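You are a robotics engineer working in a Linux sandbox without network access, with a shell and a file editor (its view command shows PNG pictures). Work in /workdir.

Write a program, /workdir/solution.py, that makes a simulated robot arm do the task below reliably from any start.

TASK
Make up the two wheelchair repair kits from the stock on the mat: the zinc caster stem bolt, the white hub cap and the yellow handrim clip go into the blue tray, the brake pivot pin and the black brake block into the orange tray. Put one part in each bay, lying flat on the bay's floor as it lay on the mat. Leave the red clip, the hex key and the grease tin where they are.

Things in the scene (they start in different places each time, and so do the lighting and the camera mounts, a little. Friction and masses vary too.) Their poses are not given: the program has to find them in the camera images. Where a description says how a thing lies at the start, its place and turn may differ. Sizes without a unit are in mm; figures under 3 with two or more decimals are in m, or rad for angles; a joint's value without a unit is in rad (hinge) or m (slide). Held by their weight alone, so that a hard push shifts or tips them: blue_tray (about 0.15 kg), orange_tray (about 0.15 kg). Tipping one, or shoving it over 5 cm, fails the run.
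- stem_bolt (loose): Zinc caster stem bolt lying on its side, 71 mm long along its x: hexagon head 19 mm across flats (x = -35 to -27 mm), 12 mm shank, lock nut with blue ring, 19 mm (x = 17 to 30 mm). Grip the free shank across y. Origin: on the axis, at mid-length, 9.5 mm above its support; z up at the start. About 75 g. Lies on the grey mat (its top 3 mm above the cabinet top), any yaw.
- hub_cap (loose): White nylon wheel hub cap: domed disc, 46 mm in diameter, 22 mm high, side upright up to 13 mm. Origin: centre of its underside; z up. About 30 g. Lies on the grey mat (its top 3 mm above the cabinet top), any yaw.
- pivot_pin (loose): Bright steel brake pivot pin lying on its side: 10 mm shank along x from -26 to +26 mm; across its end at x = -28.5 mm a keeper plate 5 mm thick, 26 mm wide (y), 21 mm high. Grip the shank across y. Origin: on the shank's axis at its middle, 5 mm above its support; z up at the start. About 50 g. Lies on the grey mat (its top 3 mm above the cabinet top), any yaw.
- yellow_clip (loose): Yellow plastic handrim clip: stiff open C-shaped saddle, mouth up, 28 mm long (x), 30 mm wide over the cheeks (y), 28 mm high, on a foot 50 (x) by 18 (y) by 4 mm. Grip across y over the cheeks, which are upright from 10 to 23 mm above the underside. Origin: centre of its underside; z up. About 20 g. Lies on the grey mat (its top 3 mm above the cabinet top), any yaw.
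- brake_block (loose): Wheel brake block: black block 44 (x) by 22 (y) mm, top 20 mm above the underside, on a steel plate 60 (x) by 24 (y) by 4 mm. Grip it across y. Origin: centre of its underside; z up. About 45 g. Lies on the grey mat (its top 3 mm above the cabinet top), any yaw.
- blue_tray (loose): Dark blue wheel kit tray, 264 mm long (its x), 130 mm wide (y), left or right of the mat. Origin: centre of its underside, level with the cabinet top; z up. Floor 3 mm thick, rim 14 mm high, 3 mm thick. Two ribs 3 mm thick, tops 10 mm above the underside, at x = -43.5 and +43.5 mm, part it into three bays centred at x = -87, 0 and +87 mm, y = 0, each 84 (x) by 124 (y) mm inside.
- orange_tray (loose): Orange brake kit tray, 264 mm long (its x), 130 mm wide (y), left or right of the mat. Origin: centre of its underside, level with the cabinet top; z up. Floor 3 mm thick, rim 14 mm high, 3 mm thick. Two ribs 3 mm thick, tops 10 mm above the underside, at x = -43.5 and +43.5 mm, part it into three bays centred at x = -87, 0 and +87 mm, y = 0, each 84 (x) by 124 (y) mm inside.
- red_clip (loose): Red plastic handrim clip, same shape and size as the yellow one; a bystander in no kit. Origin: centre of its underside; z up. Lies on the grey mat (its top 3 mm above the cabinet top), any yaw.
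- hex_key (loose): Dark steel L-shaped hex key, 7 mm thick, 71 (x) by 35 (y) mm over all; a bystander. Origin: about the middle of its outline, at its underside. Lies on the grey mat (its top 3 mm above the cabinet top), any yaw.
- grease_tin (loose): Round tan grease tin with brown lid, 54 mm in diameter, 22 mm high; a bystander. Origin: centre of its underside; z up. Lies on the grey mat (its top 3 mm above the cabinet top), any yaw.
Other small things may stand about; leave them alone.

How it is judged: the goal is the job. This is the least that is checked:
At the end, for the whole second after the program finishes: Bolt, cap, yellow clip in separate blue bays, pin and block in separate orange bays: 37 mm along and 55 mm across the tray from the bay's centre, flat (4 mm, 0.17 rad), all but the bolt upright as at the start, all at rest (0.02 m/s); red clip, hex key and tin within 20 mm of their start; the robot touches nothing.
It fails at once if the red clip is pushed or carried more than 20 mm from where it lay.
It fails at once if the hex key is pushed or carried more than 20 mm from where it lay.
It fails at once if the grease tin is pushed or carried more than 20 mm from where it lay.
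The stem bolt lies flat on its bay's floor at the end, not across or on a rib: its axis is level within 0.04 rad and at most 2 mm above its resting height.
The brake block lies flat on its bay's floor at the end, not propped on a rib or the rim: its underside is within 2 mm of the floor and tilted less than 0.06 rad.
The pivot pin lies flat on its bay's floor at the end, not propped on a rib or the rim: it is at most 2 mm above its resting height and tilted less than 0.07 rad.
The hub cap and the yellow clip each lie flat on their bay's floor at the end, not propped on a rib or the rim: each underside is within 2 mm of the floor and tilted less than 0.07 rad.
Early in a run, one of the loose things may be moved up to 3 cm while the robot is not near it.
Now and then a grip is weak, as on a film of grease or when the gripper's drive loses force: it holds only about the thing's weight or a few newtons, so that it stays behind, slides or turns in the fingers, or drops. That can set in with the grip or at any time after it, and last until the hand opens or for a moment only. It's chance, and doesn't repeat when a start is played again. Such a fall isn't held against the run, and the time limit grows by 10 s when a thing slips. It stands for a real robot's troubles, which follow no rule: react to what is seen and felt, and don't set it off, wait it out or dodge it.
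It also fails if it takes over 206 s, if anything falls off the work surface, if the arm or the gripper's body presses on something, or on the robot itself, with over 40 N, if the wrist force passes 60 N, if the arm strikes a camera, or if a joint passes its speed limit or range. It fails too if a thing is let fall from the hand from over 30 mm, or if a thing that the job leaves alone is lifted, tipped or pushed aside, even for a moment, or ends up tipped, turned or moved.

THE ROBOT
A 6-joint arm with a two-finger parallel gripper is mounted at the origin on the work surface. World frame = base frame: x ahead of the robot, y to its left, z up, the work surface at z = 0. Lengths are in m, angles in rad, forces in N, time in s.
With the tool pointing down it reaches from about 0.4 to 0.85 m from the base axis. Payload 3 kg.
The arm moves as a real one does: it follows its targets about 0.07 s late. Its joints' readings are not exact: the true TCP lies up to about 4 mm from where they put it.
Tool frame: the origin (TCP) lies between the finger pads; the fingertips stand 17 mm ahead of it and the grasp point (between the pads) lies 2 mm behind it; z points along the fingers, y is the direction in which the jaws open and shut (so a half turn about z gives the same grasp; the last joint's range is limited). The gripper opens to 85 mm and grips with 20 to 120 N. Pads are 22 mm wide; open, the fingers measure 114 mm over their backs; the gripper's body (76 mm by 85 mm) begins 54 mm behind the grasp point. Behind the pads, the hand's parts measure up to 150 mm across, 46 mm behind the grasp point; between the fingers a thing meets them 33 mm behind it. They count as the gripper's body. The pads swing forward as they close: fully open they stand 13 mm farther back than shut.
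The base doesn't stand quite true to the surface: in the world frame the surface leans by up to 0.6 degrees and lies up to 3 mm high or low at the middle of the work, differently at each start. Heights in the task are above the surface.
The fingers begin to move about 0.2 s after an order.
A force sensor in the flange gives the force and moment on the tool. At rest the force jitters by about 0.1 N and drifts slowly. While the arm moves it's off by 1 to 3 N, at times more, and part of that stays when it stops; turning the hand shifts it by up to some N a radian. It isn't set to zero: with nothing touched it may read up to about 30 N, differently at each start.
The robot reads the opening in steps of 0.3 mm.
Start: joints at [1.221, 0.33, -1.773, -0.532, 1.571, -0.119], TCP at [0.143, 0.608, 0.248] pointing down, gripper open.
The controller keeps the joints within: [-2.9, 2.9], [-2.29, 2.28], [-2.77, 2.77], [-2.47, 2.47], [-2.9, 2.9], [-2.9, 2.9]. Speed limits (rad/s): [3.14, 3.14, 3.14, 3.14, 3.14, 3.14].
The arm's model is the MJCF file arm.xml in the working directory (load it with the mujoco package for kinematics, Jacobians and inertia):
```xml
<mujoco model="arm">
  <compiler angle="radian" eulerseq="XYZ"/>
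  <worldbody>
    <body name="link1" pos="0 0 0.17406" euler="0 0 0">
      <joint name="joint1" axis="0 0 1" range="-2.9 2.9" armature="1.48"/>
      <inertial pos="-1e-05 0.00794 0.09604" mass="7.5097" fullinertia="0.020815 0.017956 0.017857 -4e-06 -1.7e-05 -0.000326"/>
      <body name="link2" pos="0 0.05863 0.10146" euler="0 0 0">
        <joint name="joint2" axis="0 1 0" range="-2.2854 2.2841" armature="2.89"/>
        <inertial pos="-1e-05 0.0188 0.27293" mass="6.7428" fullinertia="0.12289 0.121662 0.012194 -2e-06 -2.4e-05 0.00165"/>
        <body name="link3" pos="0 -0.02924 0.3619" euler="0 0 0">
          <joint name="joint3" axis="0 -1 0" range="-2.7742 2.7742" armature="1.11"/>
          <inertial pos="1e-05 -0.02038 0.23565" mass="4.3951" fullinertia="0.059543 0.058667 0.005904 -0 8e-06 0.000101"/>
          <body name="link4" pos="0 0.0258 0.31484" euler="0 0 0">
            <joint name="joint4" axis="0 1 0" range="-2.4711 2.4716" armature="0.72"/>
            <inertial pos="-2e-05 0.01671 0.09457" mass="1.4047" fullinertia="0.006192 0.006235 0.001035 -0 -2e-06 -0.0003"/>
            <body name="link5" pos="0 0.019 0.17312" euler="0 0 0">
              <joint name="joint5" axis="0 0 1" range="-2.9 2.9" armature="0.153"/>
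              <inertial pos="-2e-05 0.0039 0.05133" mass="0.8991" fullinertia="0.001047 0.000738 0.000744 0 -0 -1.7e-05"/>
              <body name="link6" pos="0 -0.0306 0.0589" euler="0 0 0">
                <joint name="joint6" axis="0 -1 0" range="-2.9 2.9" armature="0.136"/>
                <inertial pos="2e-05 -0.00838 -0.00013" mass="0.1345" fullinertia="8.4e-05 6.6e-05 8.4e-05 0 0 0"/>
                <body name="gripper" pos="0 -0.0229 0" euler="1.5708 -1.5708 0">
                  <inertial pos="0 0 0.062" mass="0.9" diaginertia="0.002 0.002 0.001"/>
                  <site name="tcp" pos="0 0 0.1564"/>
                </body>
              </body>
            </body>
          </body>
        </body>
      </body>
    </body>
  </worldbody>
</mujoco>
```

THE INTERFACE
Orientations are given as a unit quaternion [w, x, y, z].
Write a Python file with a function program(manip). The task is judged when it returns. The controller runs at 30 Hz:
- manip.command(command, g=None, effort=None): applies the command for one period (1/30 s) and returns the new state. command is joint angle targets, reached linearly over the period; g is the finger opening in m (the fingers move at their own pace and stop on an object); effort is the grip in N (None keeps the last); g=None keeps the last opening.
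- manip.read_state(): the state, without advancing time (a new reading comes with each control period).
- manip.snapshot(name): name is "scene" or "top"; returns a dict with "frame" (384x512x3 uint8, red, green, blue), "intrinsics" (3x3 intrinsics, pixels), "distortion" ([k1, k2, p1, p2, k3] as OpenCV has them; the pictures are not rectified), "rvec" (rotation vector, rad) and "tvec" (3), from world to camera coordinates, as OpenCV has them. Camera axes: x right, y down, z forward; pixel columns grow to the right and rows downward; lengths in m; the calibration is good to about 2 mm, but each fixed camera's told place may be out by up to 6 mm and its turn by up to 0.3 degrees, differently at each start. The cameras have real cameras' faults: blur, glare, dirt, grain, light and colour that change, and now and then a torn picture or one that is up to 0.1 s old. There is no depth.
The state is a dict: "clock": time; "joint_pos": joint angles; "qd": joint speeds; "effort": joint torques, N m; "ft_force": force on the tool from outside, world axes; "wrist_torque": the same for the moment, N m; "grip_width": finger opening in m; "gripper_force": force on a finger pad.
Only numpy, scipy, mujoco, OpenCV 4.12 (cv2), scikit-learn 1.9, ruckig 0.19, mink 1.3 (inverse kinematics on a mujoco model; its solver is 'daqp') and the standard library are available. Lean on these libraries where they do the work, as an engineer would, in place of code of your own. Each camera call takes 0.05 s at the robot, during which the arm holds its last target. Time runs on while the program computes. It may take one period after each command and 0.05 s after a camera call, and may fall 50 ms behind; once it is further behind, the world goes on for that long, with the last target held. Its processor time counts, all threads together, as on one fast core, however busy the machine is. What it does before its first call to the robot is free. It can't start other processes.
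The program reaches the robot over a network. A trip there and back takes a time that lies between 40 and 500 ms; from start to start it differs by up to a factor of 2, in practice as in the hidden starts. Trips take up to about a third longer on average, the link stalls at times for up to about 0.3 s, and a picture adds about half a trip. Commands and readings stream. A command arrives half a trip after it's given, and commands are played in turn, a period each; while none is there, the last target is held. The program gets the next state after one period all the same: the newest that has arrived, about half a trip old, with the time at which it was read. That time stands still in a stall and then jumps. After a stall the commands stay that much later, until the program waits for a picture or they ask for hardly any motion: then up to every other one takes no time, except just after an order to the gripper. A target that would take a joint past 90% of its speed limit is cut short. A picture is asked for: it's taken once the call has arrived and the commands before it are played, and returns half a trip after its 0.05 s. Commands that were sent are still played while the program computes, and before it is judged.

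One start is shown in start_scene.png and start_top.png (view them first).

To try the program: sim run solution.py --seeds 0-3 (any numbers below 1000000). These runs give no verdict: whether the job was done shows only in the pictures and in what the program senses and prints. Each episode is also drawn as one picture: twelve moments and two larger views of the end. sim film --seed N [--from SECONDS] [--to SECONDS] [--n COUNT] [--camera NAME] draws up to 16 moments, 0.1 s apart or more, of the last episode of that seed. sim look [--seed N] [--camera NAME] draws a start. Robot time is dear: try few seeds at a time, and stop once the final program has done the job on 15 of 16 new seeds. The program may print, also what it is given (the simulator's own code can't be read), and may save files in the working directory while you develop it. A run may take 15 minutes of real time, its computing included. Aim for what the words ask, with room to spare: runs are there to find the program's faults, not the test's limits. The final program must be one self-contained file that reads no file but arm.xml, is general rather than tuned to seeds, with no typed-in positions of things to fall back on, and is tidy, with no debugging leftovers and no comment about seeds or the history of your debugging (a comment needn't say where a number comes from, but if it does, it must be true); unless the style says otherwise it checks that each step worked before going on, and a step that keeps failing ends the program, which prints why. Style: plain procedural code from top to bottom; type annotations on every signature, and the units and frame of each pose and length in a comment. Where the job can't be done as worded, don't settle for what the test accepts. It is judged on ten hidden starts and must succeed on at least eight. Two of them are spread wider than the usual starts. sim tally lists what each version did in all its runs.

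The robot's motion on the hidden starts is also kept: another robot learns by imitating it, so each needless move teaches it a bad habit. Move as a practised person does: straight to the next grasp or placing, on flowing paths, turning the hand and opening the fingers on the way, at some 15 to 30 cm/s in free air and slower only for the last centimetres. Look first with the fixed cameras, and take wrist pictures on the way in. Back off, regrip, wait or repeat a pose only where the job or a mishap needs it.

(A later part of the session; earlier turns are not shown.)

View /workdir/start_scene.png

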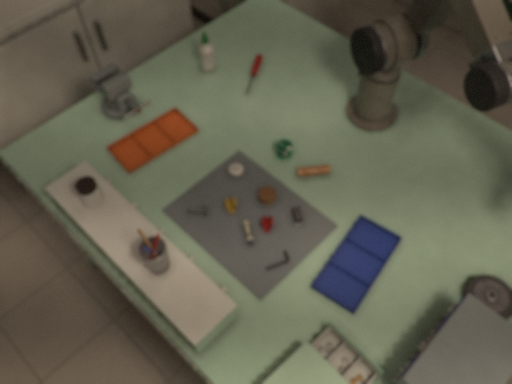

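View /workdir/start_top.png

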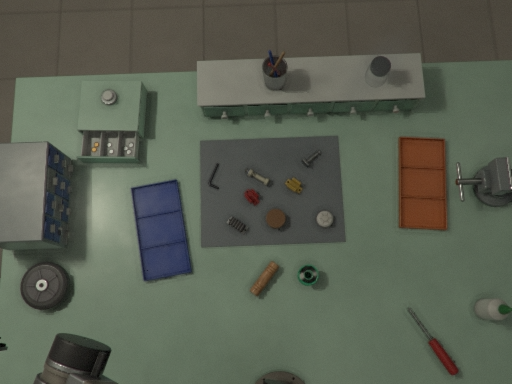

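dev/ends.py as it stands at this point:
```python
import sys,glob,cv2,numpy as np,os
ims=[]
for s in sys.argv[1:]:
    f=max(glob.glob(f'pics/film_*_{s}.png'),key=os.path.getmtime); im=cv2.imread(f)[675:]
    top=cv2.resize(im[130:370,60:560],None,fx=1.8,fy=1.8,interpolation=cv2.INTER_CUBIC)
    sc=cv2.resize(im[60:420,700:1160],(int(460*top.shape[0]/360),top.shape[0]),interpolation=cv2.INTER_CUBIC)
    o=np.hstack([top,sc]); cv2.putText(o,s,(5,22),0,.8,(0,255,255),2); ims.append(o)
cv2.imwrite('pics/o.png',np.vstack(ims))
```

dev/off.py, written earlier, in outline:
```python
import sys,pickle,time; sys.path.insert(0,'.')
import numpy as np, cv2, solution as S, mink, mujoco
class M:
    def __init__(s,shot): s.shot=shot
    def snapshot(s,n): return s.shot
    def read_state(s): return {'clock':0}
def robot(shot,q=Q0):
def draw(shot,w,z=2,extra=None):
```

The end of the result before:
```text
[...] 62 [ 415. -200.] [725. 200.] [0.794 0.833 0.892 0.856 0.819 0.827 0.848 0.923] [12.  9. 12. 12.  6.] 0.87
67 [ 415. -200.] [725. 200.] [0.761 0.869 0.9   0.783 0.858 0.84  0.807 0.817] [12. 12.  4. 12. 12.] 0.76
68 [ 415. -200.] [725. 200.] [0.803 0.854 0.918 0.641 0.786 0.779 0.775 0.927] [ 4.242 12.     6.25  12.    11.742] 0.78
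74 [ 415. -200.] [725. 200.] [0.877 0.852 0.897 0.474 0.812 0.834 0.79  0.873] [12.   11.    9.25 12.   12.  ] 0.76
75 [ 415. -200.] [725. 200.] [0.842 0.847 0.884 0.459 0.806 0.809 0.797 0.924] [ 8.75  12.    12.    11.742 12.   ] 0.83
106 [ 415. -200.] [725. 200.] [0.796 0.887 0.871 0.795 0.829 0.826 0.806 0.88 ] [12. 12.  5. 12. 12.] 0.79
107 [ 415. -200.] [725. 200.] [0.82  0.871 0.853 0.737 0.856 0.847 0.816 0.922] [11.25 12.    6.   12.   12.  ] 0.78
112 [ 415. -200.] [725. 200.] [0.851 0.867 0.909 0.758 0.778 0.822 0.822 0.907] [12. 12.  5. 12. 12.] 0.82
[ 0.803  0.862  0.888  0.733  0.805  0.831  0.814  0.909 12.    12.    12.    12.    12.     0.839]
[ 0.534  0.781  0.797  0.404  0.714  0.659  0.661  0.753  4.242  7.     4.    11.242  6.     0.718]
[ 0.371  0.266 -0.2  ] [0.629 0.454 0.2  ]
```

```bash
cd /workdir && awk 'length>120{print FILENAME": "FNR": "length}' solution.py; sim run solution.py --seeds 2000-2003 | tee runs/final2.txt | grep -v drawn; python dev/ends.py 2000 2001 2002 2003
```

View /workdir/pics/o.png

```text
seed 2000: ran (55.54 s, 1.99 s of it while the program computed)
  peaks (forces smoothed over 0.04 s; joint_speed as a share of its limit): {'wrist_N': 28.07, 'joint_speed': 0.6}
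  printed:
     16.9 s  brake_block: set down
     25.5 s  pivot_pin: slipped from the fingers
     32.6 s  pivot_pin: set down
     39.4 s  yellow_clip: set down
     45.3 s  hub_cap: set down
     51.9 s  stem_bolt: set down
     53.9 s  both kits are made up; each part was seen in its bay.
seed 2001: ran (66.69 s, 1.81 s of it while the program computed)
  peaks (forces smoothed over 0.04 s; joint_speed as a share of its limit): {'wrist_N': 21.37, 'joint_speed': 0.64}
  printed:
      8.0 s  brake_block: slipped from the fingers
     14.7 s  brake_block: set down
     37.8 s  pivot_pin: set down
     44.5 s  yellow_clip: set down
     49.4 s  hub_cap: slipped from the fingers
     56.1 s  stem_bolt: set down
     63.0 s  hub_cap: set down
     65.2 s  both kits are made up; each part was seen in its bay.
seed 2002: ran (44.28 s, 1.58 s of it while the program computed)
  peaks (forces smoothed over 0.04 s; joint_speed as a share of its limit): {'wrist_N': 32.92, 'joint_speed': 0.68}
  printed:
     10.1 s  brake_block: set down
     19.9 s  pivot_pin: set down
     26.2 s  yellow_clip: set down
     31.8 s  hub_cap: set down
     40.9 s  stem_bolt: set down
     42.9 s  both kits are made up; each part was seen in its bay.
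seed 2003: ran (53.56 s, 1.86 s of it while the program computed)
  peaks (forces smoothed over 0.04 s; joint_speed as a share of its limit): {'wrist_N': 23.8, 'joint_speed': 0.54}
  printed:
     12.2 s  brake_block: set down
     23.2 s  pivot_pin: set down
     29.2 s  yellow_clip: set down
     33.2 s  hub_cap: slipped from the fingers
     38.9 s  hub_cap: set down
     43.5 s  stem_bolt: slipped from the fingers
     50.3 s  stem_bolt: set down
     52.1 s  both kits are made up; each part was seen in its bay.
4 run
```

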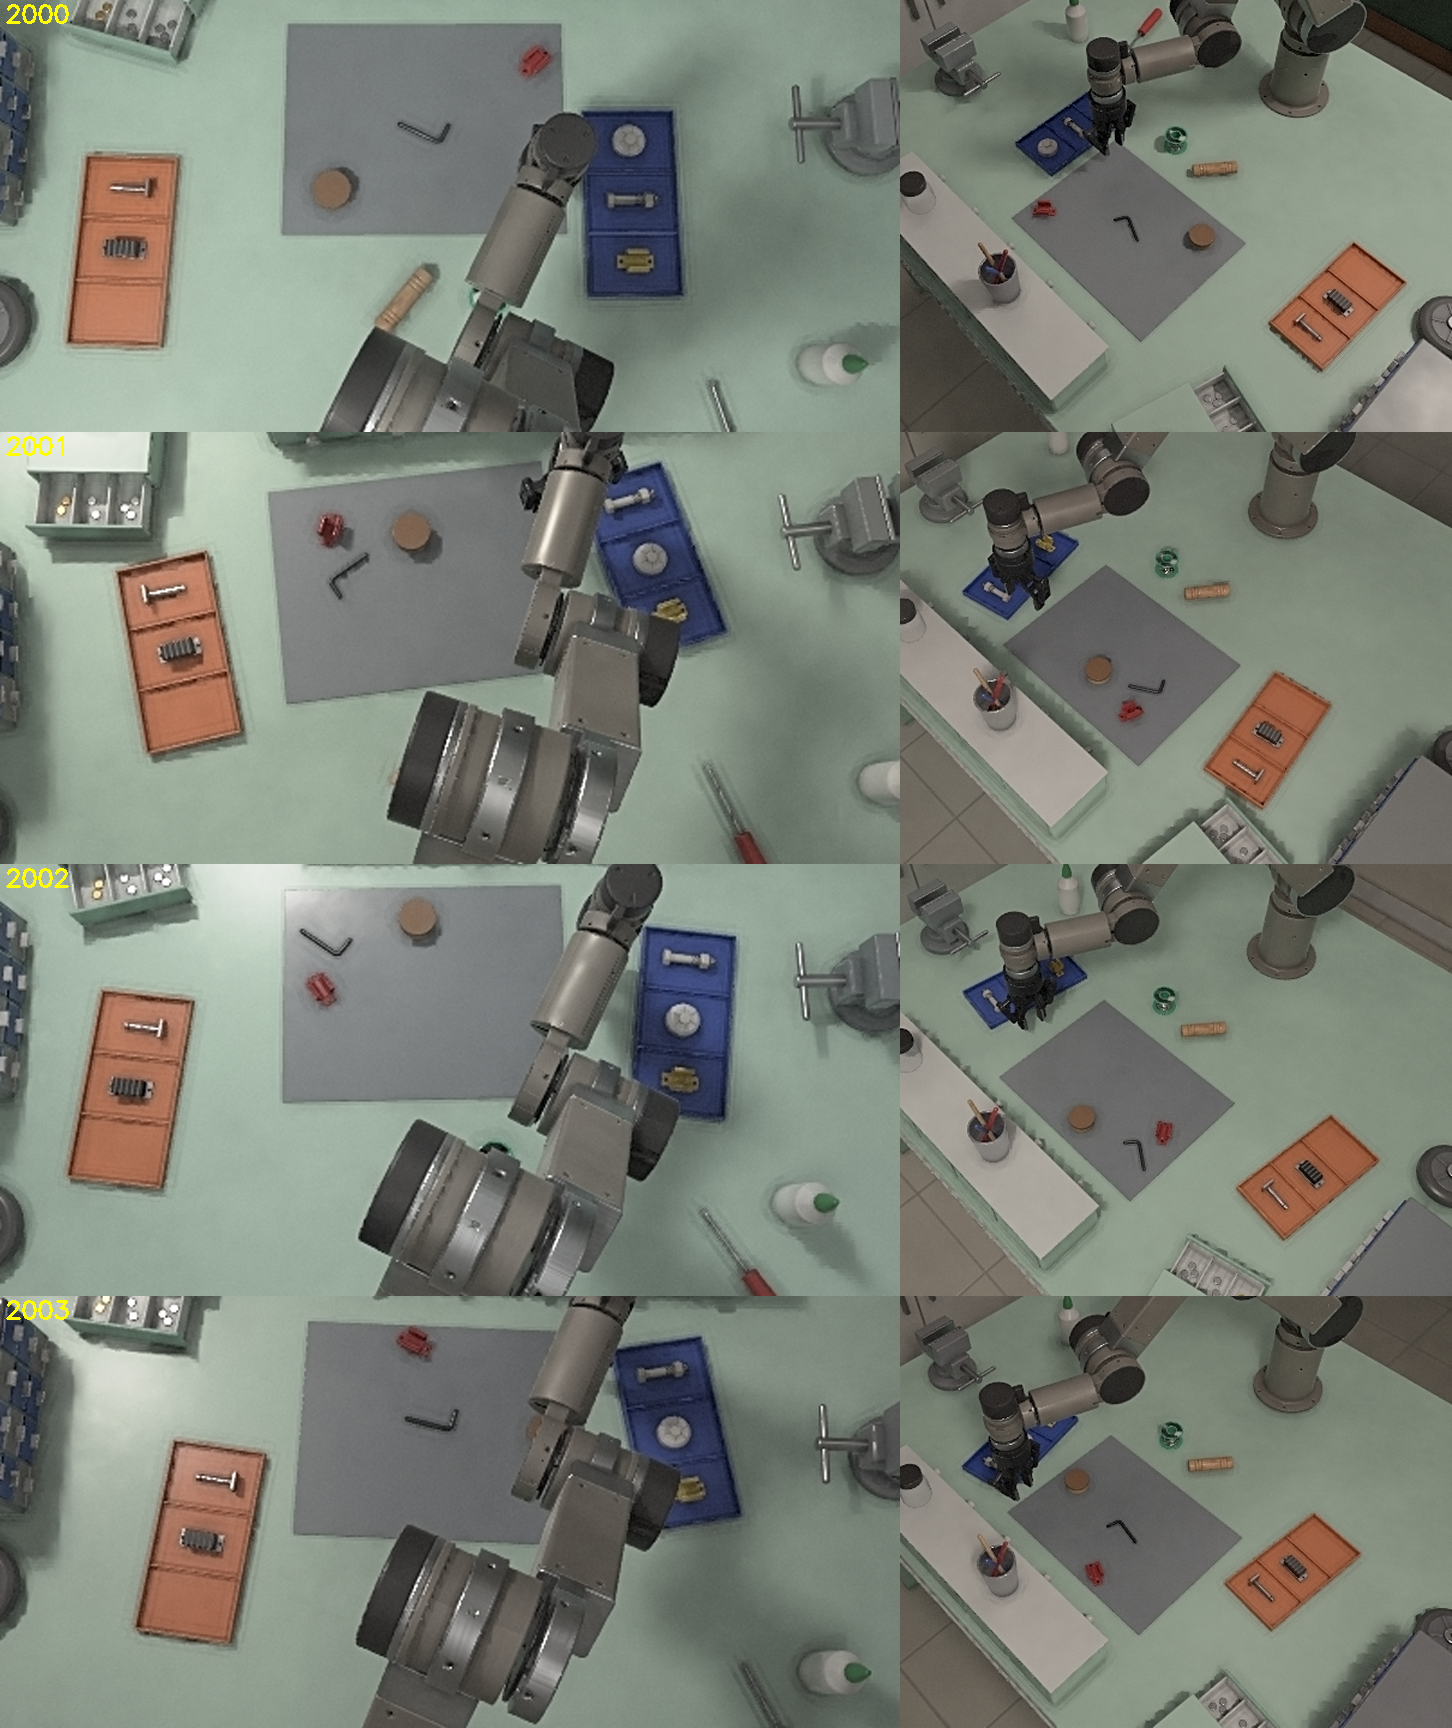

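```bash
cd /workdir && sim film --seed 2001 --from 47.5 --to 52 --n 16 --camera scene; sim film --seed 2003 --from 42 --to 46.5 --n 16 --camera scene; sim tally | tail -1
```

```text
picture: /workdir/pics/part_4_2001.png
picture: /workdir/pics/part_5_2003.png
version 12, solution.py as it stands: 4 runs, on seeds 2000-2003; peak wrist force 33 N, highest fall 2 mm, largest shift of a thing to be left alone 0 mm
```

View /workdir/pics/part_4_2001.png

View /workdir/pics/part_5_2003.png

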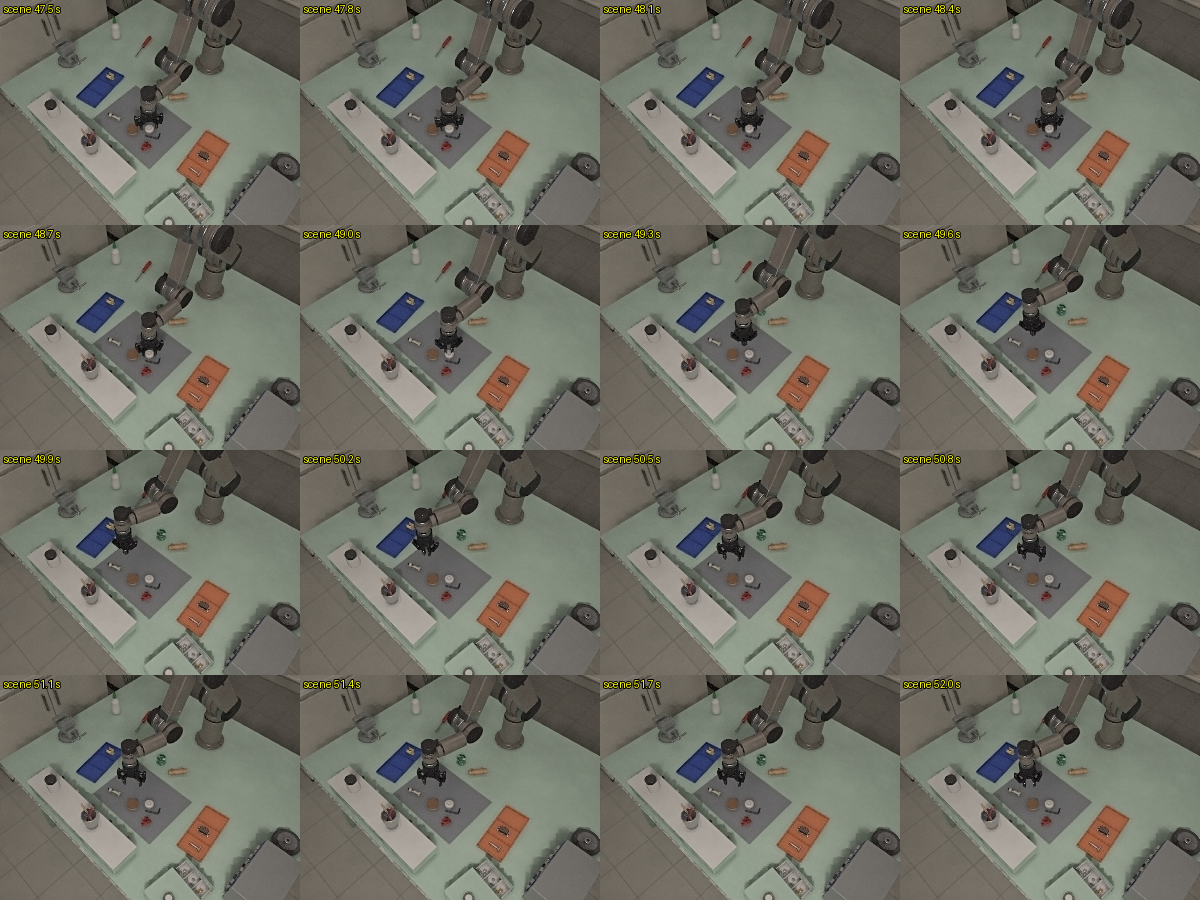

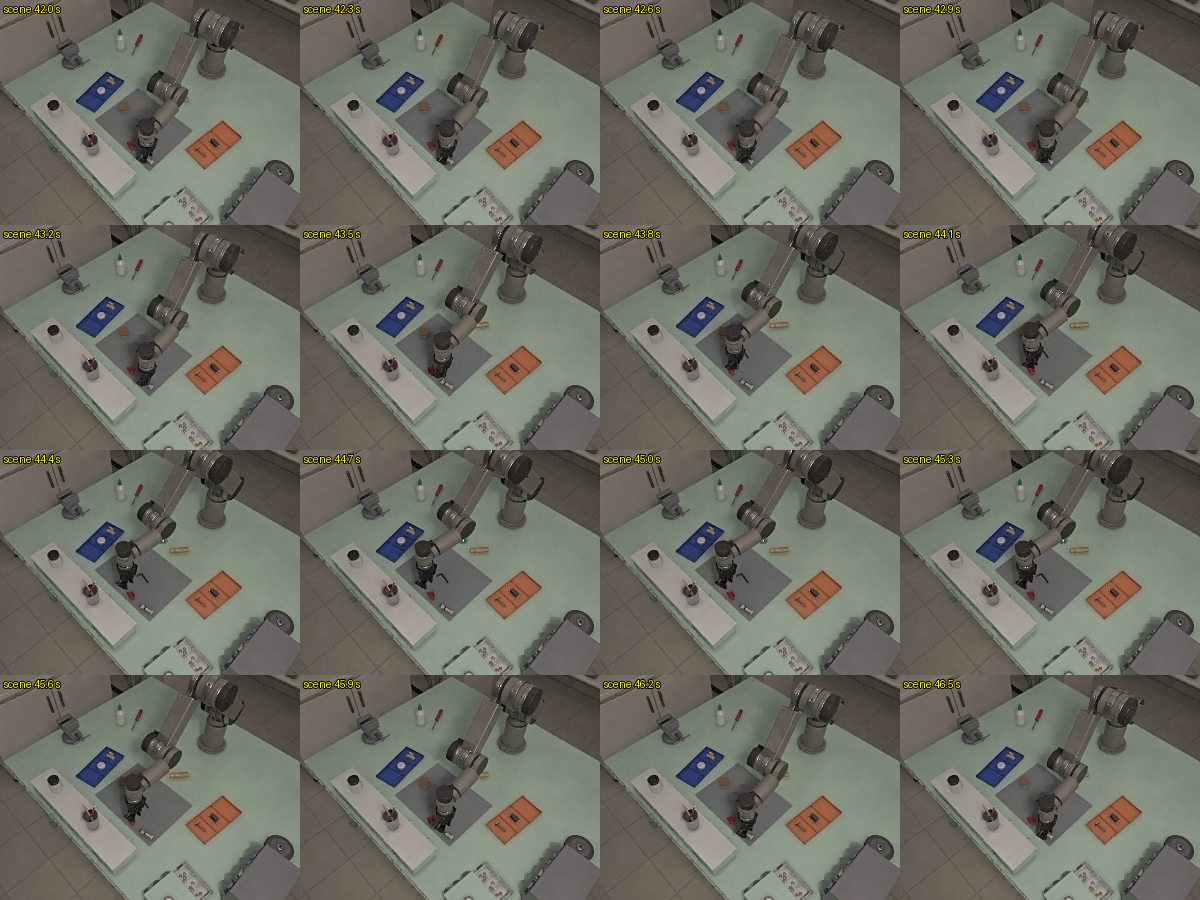

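```bash
cd /workdir && sim run solution.py --seeds 2004-2007 | tee -a runs/final2.txt | grep -v drawn; python dev/ends.py 2004 2005 2006 2007
```

View /workdir/pics/o.png

```text
seed 2004: ran (52.47 s, 1.77 s of it while the program computed)
  peaks (forces smoothed over 0.04 s; joint_speed as a share of its limit): {'wrist_N': 31.07, 'joint_speed': 0.76}
  printed:
     15.1 s  brake_block: set down
     25.6 s  pivot_pin: set down
     36.5 s  yellow_clip: set down
     43.3 s  hub_cap: set down
     48.8 s  stem_bolt: set down
     51.0 s  both kits are made up; each part was seen in its bay.
seed 2005: ran (46.64 s, 1.68 s of it while the program computed)
  peaks (forces smoothed over 0.04 s; joint_speed as a share of its limit): {'wrist_N': 20.72, 'joint_speed': 0.38}
  printed:
     13.6 s  brake_block: set down
     24.5 s  pivot_pin: set down
     30.7 s  yellow_clip: set down
     37.9 s  hub_cap: set down
     43.0 s  stem_bolt: set down
     45.1 s  both kits are made up; each part was seen in its bay.
seed 2006: ran (58.4 s, 1.59 s of it while the program computed)
  peaks (forces smoothed over 0.04 s; joint_speed as a share of its limit): {'wrist_N': 21.0, 'joint_speed': 0.76}
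  printed:
     14.5 s  brake_block: set down
     27.6 s  pivot_pin: set down
     41.1 s  yellow_clip: set down
     48.1 s  hub_cap: set down
     54.6 s  stem_bolt: set down
     56.8 s  both kits are made up; each part was seen in its bay.
seed 2007: ran (57.83 s, 2.08 s of it while the program computed)
  peaks (forces smoothed over 0.04 s; joint_speed as a share of its limit): {'wrist_N': 29.58, 'joint_speed': 0.41}
  printed:
     17.6 s  pivot_pin: set down
     24.2 s  yellow_clip: set down
     29.4 s  hub_cap: slipped from the fingers
     34.0 s  hub_cap: slipped from the fingers
     41.6 s  hub_cap: set down
     48.0 s  stem_bolt: set down
     54.5 s  brake_block: set down
     56.4 s  both kits are made up; each part was seen in its bay.
4 run
```

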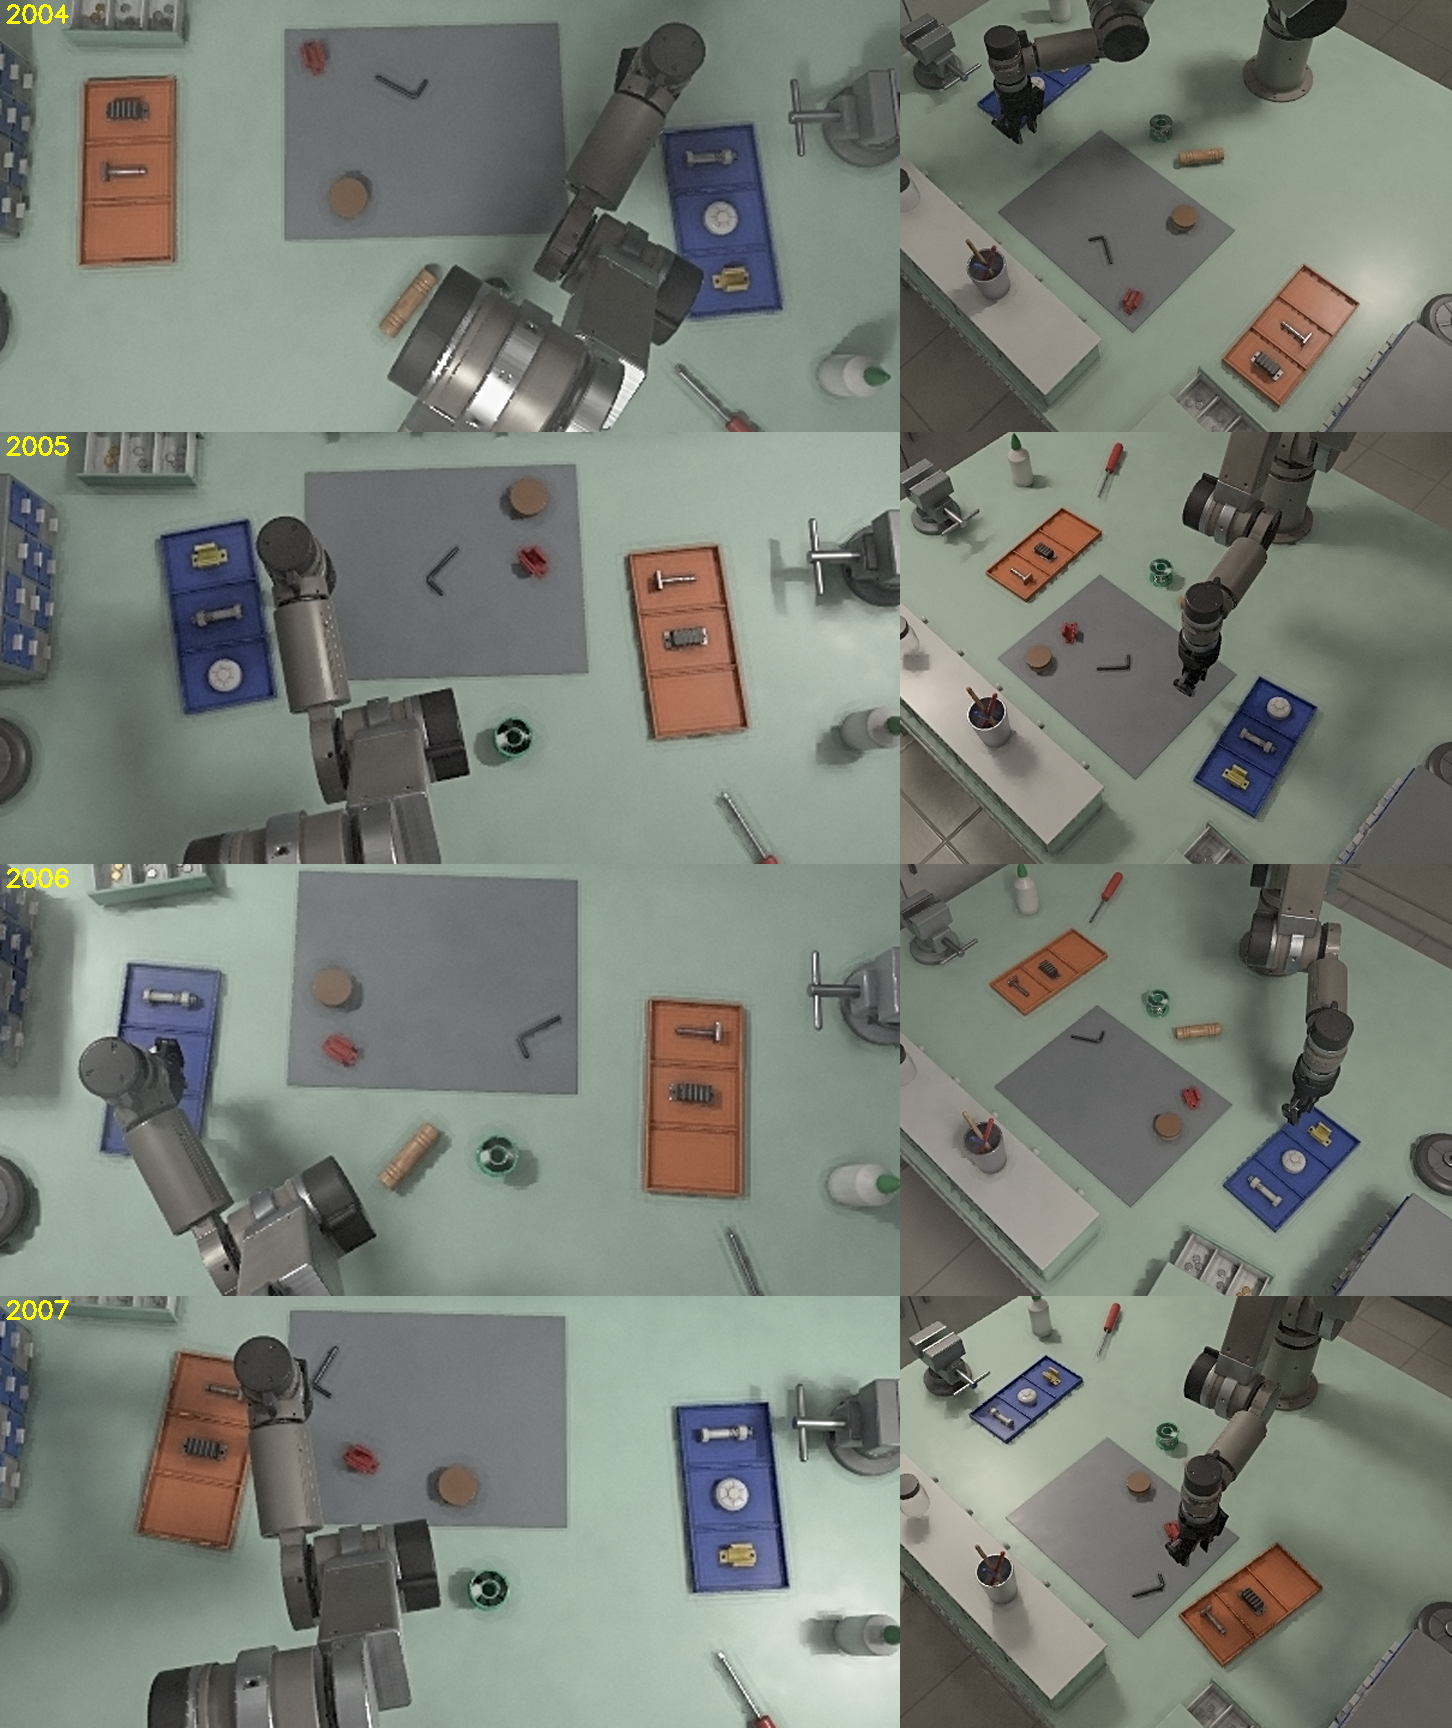

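```bash
cd /workdir && cat > dev/speed.py <<'P'
import sys,glob; sys.path.insert(0,'dev')
from off import *
for f in sorted(glob.glob('runs/s*.pkl')):
    G=pickle.load(open(f,'rb')); q=np.array([x[0] for x in G['steps']]); qd=np.array([x[2]['qd'] for x in G['steps']])
    print(f,(abs(np.diff(q,axis=0)).max(0)*30/3.14).round(2),(abs(qd).max(0)/3.14).round(2))
# worst commanded speed over random moves
rng=np.random.default_rng(0); r=robot(None); worst=[]
for k in range(150):
    a=np.r_[rng.uniform([.43,-.19],[.71,.19]),.025,0]; b=np.r_[rng.uniform(.28,.7),rng.choice([-1,1])*rng.uniform(.27,.5),.025,0]
    if np.hypot(*b[:2])<.4: continue
    if k%2: a,b=b,a
    r.joints=Q0.copy(); r.hand=S.hand_at(r,Q0); a[3]=np.arctan2(a[1],a[0])+rng.uniform(-2.7,2.7)
    for h in np.linspace(r.hand,a,20): r.joints=S.joints_for(r,h,3)
    r.hand=a; b[3]=S.nearest_yaw(r,b,rng.uniform(0,3.14)); Q=[r.joints]
    for h in S.arc(a,b,.07): r.joints=S.joints_for(r,h,2); Q.append(r.joints)
    worst.append(abs(np.diff(Q,axis=0)).max(0)*30/3.14)
print(np.max(worst,0).round(2))
P
python dev/speed.py; grep -A1 -E "^seed (5|39|112|1005|3|4|6|7|8): ran" runs/all.txt | grep -oE "seed [0-9]+|joint_speed': [0-9.]+" | paste - -
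```

```text
runs/s1.pkl [0.18 0.22 0.21 0.21 0.   0.66] [0.18 0.21 0.21 0.21 0.01 0.66]
runs/s1005.pkl [0.22 0.21 0.25 0.2  0.   0.42] [0.22 0.21 0.25 0.19 0.01 0.41]
runs/s112.pkl [0.19 0.19 0.27 0.19 0.   0.5 ] [0.19 0.19 0.27 0.19 0.01 0.5 ]
runs/s2.pkl [0.2  0.23 0.2  0.23 0.   0.61] [0.2  0.23 0.2  0.22 0.01 0.61]
runs/s3.pkl [0.2  0.2  0.21 0.18 0.   0.43] [0.2  0.19 0.21 0.17 0.01 0.42]
runs/s39.pkl [0.19 0.23 0.26 0.24 0.   0.42] [0.19 0.23 0.26 0.24 0.02 0.42]
runs/s4.pkl [0.19 0.21 0.22 0.19 0.   0.64] [0.19 0.19 0.22 0.18 0.01 0.63]
runs/s5.pkl [0.18 0.19 0.23 0.19 0.   0.58] [0.18 0.19 0.23 0.19 0.01 0.59]
runs/s6.pkl [0.2  0.21 0.22 0.2  0.   0.55] [0.2  0.21 0.21 0.2  0.01 0.54]
runs/s7.pkl [0.22 0.22 0.29 0.21 0.   0.77] [0.22 0.21 0.29 0.2  0.01 0.77]
runs/s8.pkl [0.22 0.23 0.22 0.2  0.   0.62] [0.22 0.22 0.22 0.2  0.   0.62]
[0.21 0.27 0.38 0.27 0.   0.71]
seed 3	joint_speed': 0.42
seed 4	joint_speed': 0.63
seed 6	joint_speed': 0.54
seed 7	joint_speed': 0.39
seed 8	joint_speed': 0.62
seed 7	joint_speed': 0.77
seed 5	joint_speed': 0.59
seed 39	joint_speed': 0.42
seed 112	joint_speed': 0.5
seed 1005	joint_speed': 0.41
```

```bash
cd /workdir && sim run solution.py --seeds 2008-2011 | tee -a runs/final2.txt | grep -v drawn; python dev/ends.py 2008 2009 2010 2011
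```

View /workdir/pics/o.png

```text
seed 2008: ran (51.9 s, 1.65 s of it while the program computed)
  peaks (forces smoothed over 0.04 s; joint_speed as a share of its limit): {'wrist_N': 31.61, 'joint_speed': 0.61}
  printed:
      9.5 s  brake_block: set down
     26.4 s  pivot_pin: set down
     32.7 s  yellow_clip: set down
     39.2 s  hub_cap: set down
     48.3 s  stem_bolt: set down
     50.4 s  both kits are made up; each part was seen in its bay.
seed 2009: ran (44.01 s, 1.52 s of it while the program computed)
  peaks (forces smoothed over 0.04 s; joint_speed as a share of its limit): {'wrist_N': 34.23, 'joint_speed': 0.67}
  printed:
     16.6 s  pivot_pin: set down
     21.8 s  brake_block: set down
     27.8 s  yellow_clip: set down
     33.8 s  hub_cap: set down
     40.7 s  stem_bolt: set down
     42.6 s  both kits are made up; each part was seen in its bay.
seed 2010: ran (57.27 s, 2.08 s of it while the program computed)
  peaks (forces smoothed over 0.04 s; joint_speed as a share of its limit): {'wrist_N': 23.34, 'joint_speed': 0.41}
  printed:
      9.2 s  brake_block: set down
     18.5 s  pivot_pin: slipped from the fingers
     29.3 s  pivot_pin: set down
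     36.0 s  yellow_clip: set down
     46.0 s  hub_cap: set down
     53.9 s  stem_bolt: set down
     55.8 s  both kits are made up; each part was seen in its bay.
seed 2011: ran (50.53 s, 1.82 s of it while the program computed)
  peaks (forces smoothed over 0.04 s; joint_speed as a share of its limit): {'wrist_N': 33.14, 'joint_speed': 0.51}
  printed:
      8.6 s  brake_block: set down
     22.4 s  pivot_pin: set down
     28.8 s  yellow_clip: set down
     35.7 s  hub_cap: set down
     40.2 s  stem_bolt: slipped from the fingers
     47.2 s  stem_bolt: set down
     49.1 s  both kits are made up; each part was seen in its bay.
4 run
```

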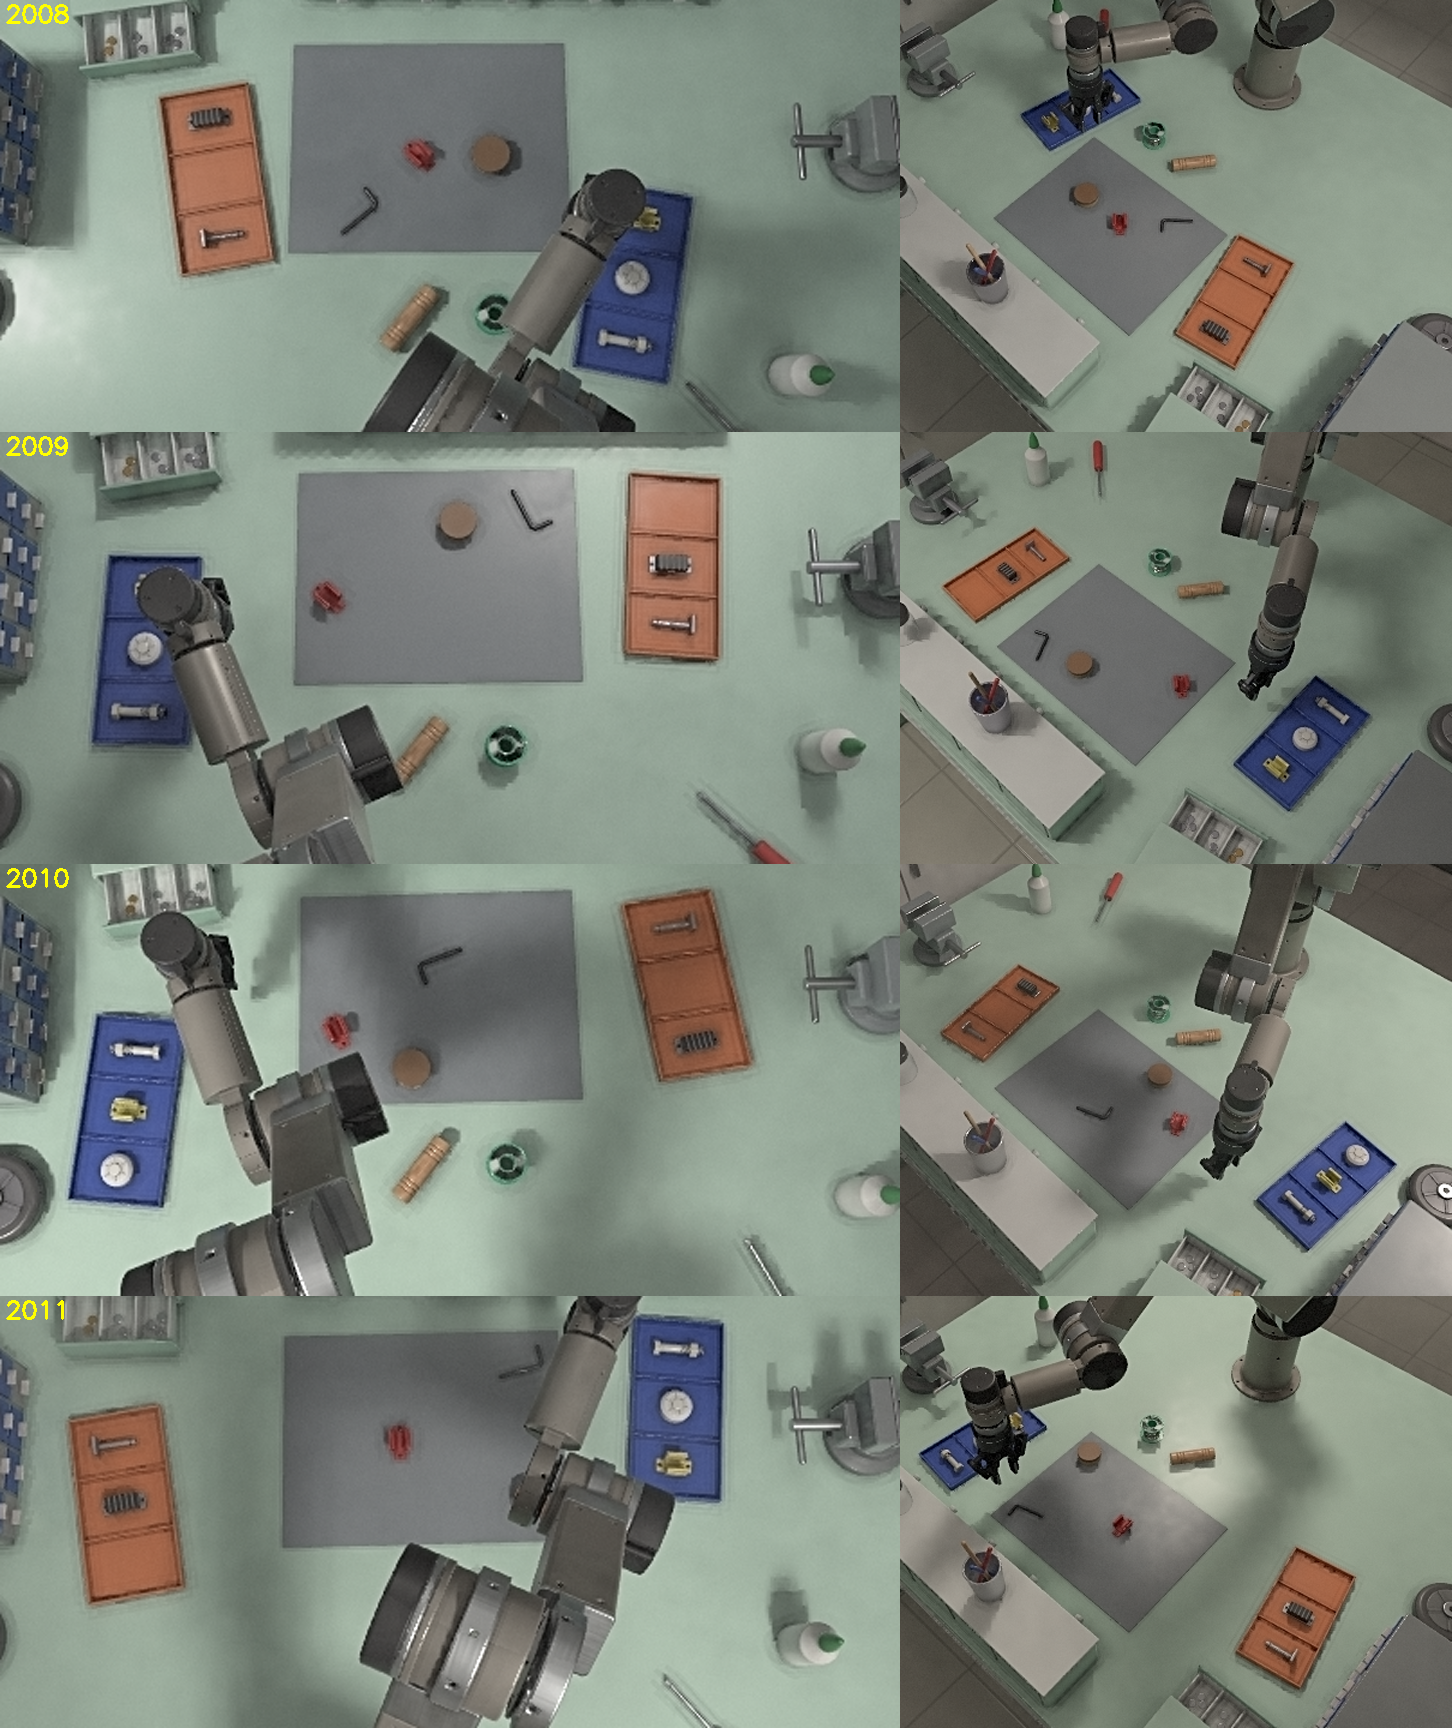

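```bash
cd /workdir && sim run solution.py --seeds 2012-2015 | tee -a runs/final2.txt | grep -v drawn; python dev/ends.py 2012 2013 2014 2015; sim tally; grep -c slipped runs/final2.txt
```

View /workdir/pics/o.png

```text
seed 2012: ran (45.33 s, 1.5 s of it while the program computed)
  peaks (forces smoothed over 0.04 s; joint_speed as a share of its limit): {'wrist_N': 24.55, 'joint_speed': 0.68}
  printed:
      9.2 s  brake_block: set down
     22.5 s  pivot_pin: set down
     30.2 s  yellow_clip: set down
     36.3 s  hub_cap: set down
     42.0 s  stem_bolt: set down
     43.9 s  both kits are made up; each part was seen in its bay.
seed 2013: ran (47.05 s, 1.82 s of it while the program computed)
  peaks (forces smoothed over 0.04 s; joint_speed as a share of its limit): {'wrist_N': 27.98, 'joint_speed': 0.64}
  printed:
     11.5 s  brake_block: set down
     20.2 s  pivot_pin: set down
     27.5 s  yellow_clip: set down
     33.9 s  hub_cap: set down
     37.6 s  stem_bolt: slipped from the fingers
     43.7 s  stem_bolt: set down
     45.6 s  both kits are made up; each part was seen in its bay.
seed 2014: ran (51.38 s, 1.75 s of it while the program computed)
  peaks (forces smoothed over 0.04 s; joint_speed as a share of its limit): {'wrist_N': 27.81, 'joint_speed': 0.35}
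  printed:
     19.6 s  pivot_pin: set down
     26.0 s  brake_block: set down
     33.8 s  yellow_clip: set down
     41.4 s  hub_cap: set down
     47.8 s  stem_bolt: set down
     49.9 s  both kits are made up; each part was seen in its bay.
seed 2015: ran (45.03 s, 1.64 s of it while the program computed)
  peaks (forces smoothed over 0.04 s; joint_speed as a share of its limit): {'wrist_N': 26.97, 'joint_speed': 0.5}
  printed:
     11.8 s  brake_block: set down
     23.3 s  pivot_pin: set down
     29.7 s  yellow_clip: set down
     35.0 s  hub_cap: set down
     41.6 s  stem_bolt: set down
     43.5 s  both kits are made up; each part was seen in its bay.
4 run
version 1, dev/cap.py: 2 runs, on seeds 0-1; peak wrist force 0 N, highest fall 0 mm, largest shift of a thing to be left alone 0 mm
version 2, dev/probe.py: 1 runs, on seeds 1; peak wrist force 60 N, highest fall 0 mm, largest shift of a thing to be left alone 0 mm
version 3, dev/probe.py: 1 runs, on seeds 1; peak wrist force 32 N, highest fall 0 mm, largest shift of a thing to be left alone 0 mm
version 4, dev/logged.py: 2 runs, on seeds 1-2; peak wrist force 47 N, highest fall 0 mm, largest shift of a thing to be left alone 0 mm
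version 5, dev/logged.py: 1 runs, on seeds 3; peak wrist force 63 N, highest fall 0 mm, largest shift of a thing to be left alone 0 mm
version 6, dev/logged.py: 6 runs, on seeds 3-8; peak wrist force 37 N, highest fall 1 mm, largest shift of a thing to be left alone 0 mm
version 7, dev/logged.py: 1 runs, on seeds 5; peak wrist force 61 N, highest fall 1 mm, largest shift of a thing to be left alone 0 mm
version 8, dev/logged.py: 1 runs, on seeds 7; peak wrist force 37 N, highest fall 11 mm, largest shift of a thing to be left alone 0 mm
version 9, dev/logged.py: 3 runs, on seeds 5,39,112; peak wrist force 28 N, highest fall 1 mm, largest shift of a thing to be left alone 0 mm
version 10, solution.py: 8 runs, on seeds 1000-1007; peak wrist force 41 N, highest fall 3 mm, largest shift of a thing to be left alone 0 mm
version 11, dev/logged.py: 1 runs, on seeds 1005; peak wrist force 27 N, highest fall 0 mm, largest shift of a thing to be left alone 0 mm
version 12, solution.py as it stands: 16 runs, on seeds 2000-2015; peak wrist force 34 N, highest fall 2 mm, largest shift of a thing to be left alone 0 mm
10
```

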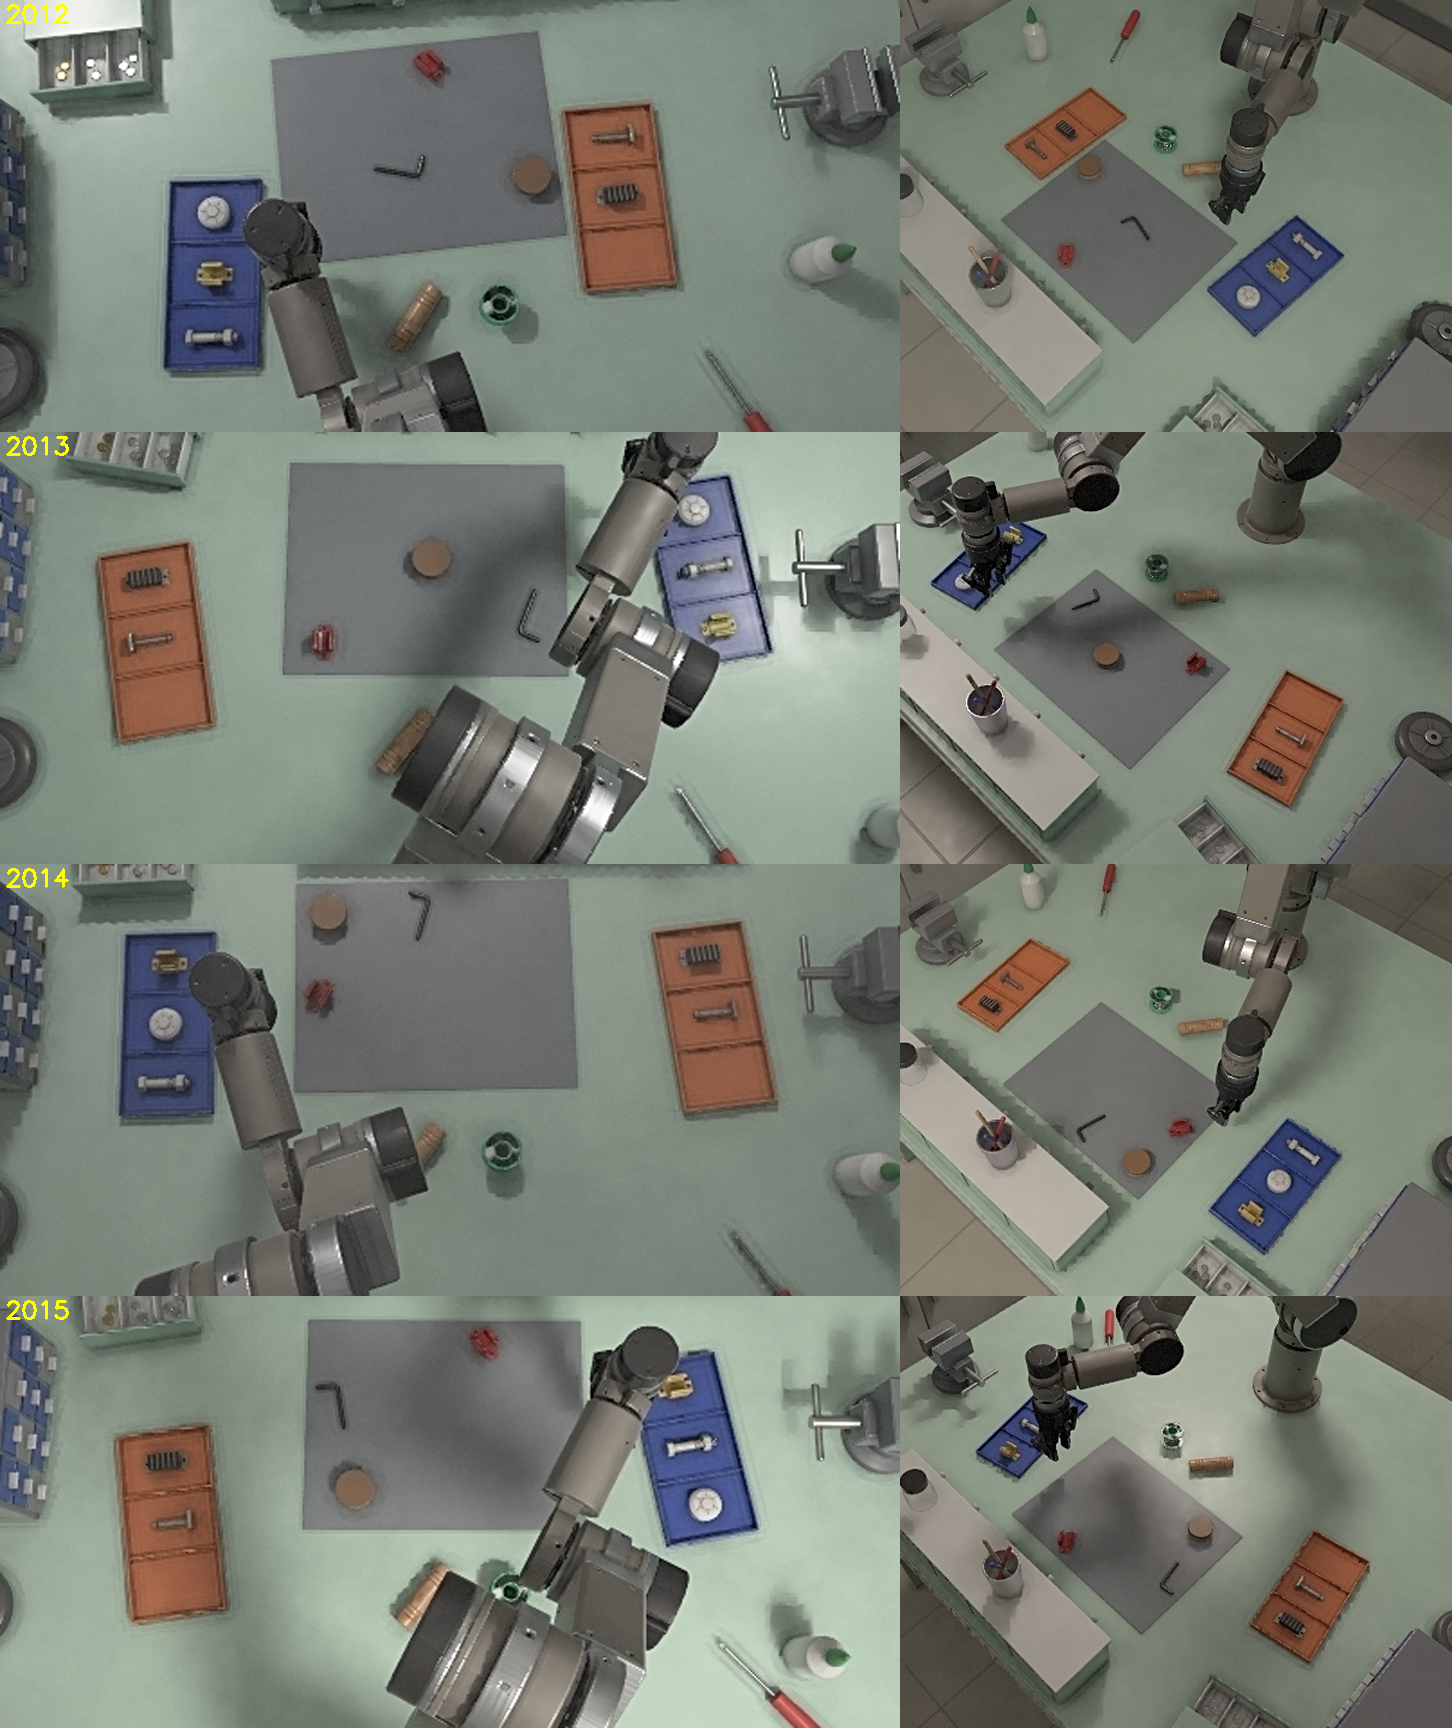

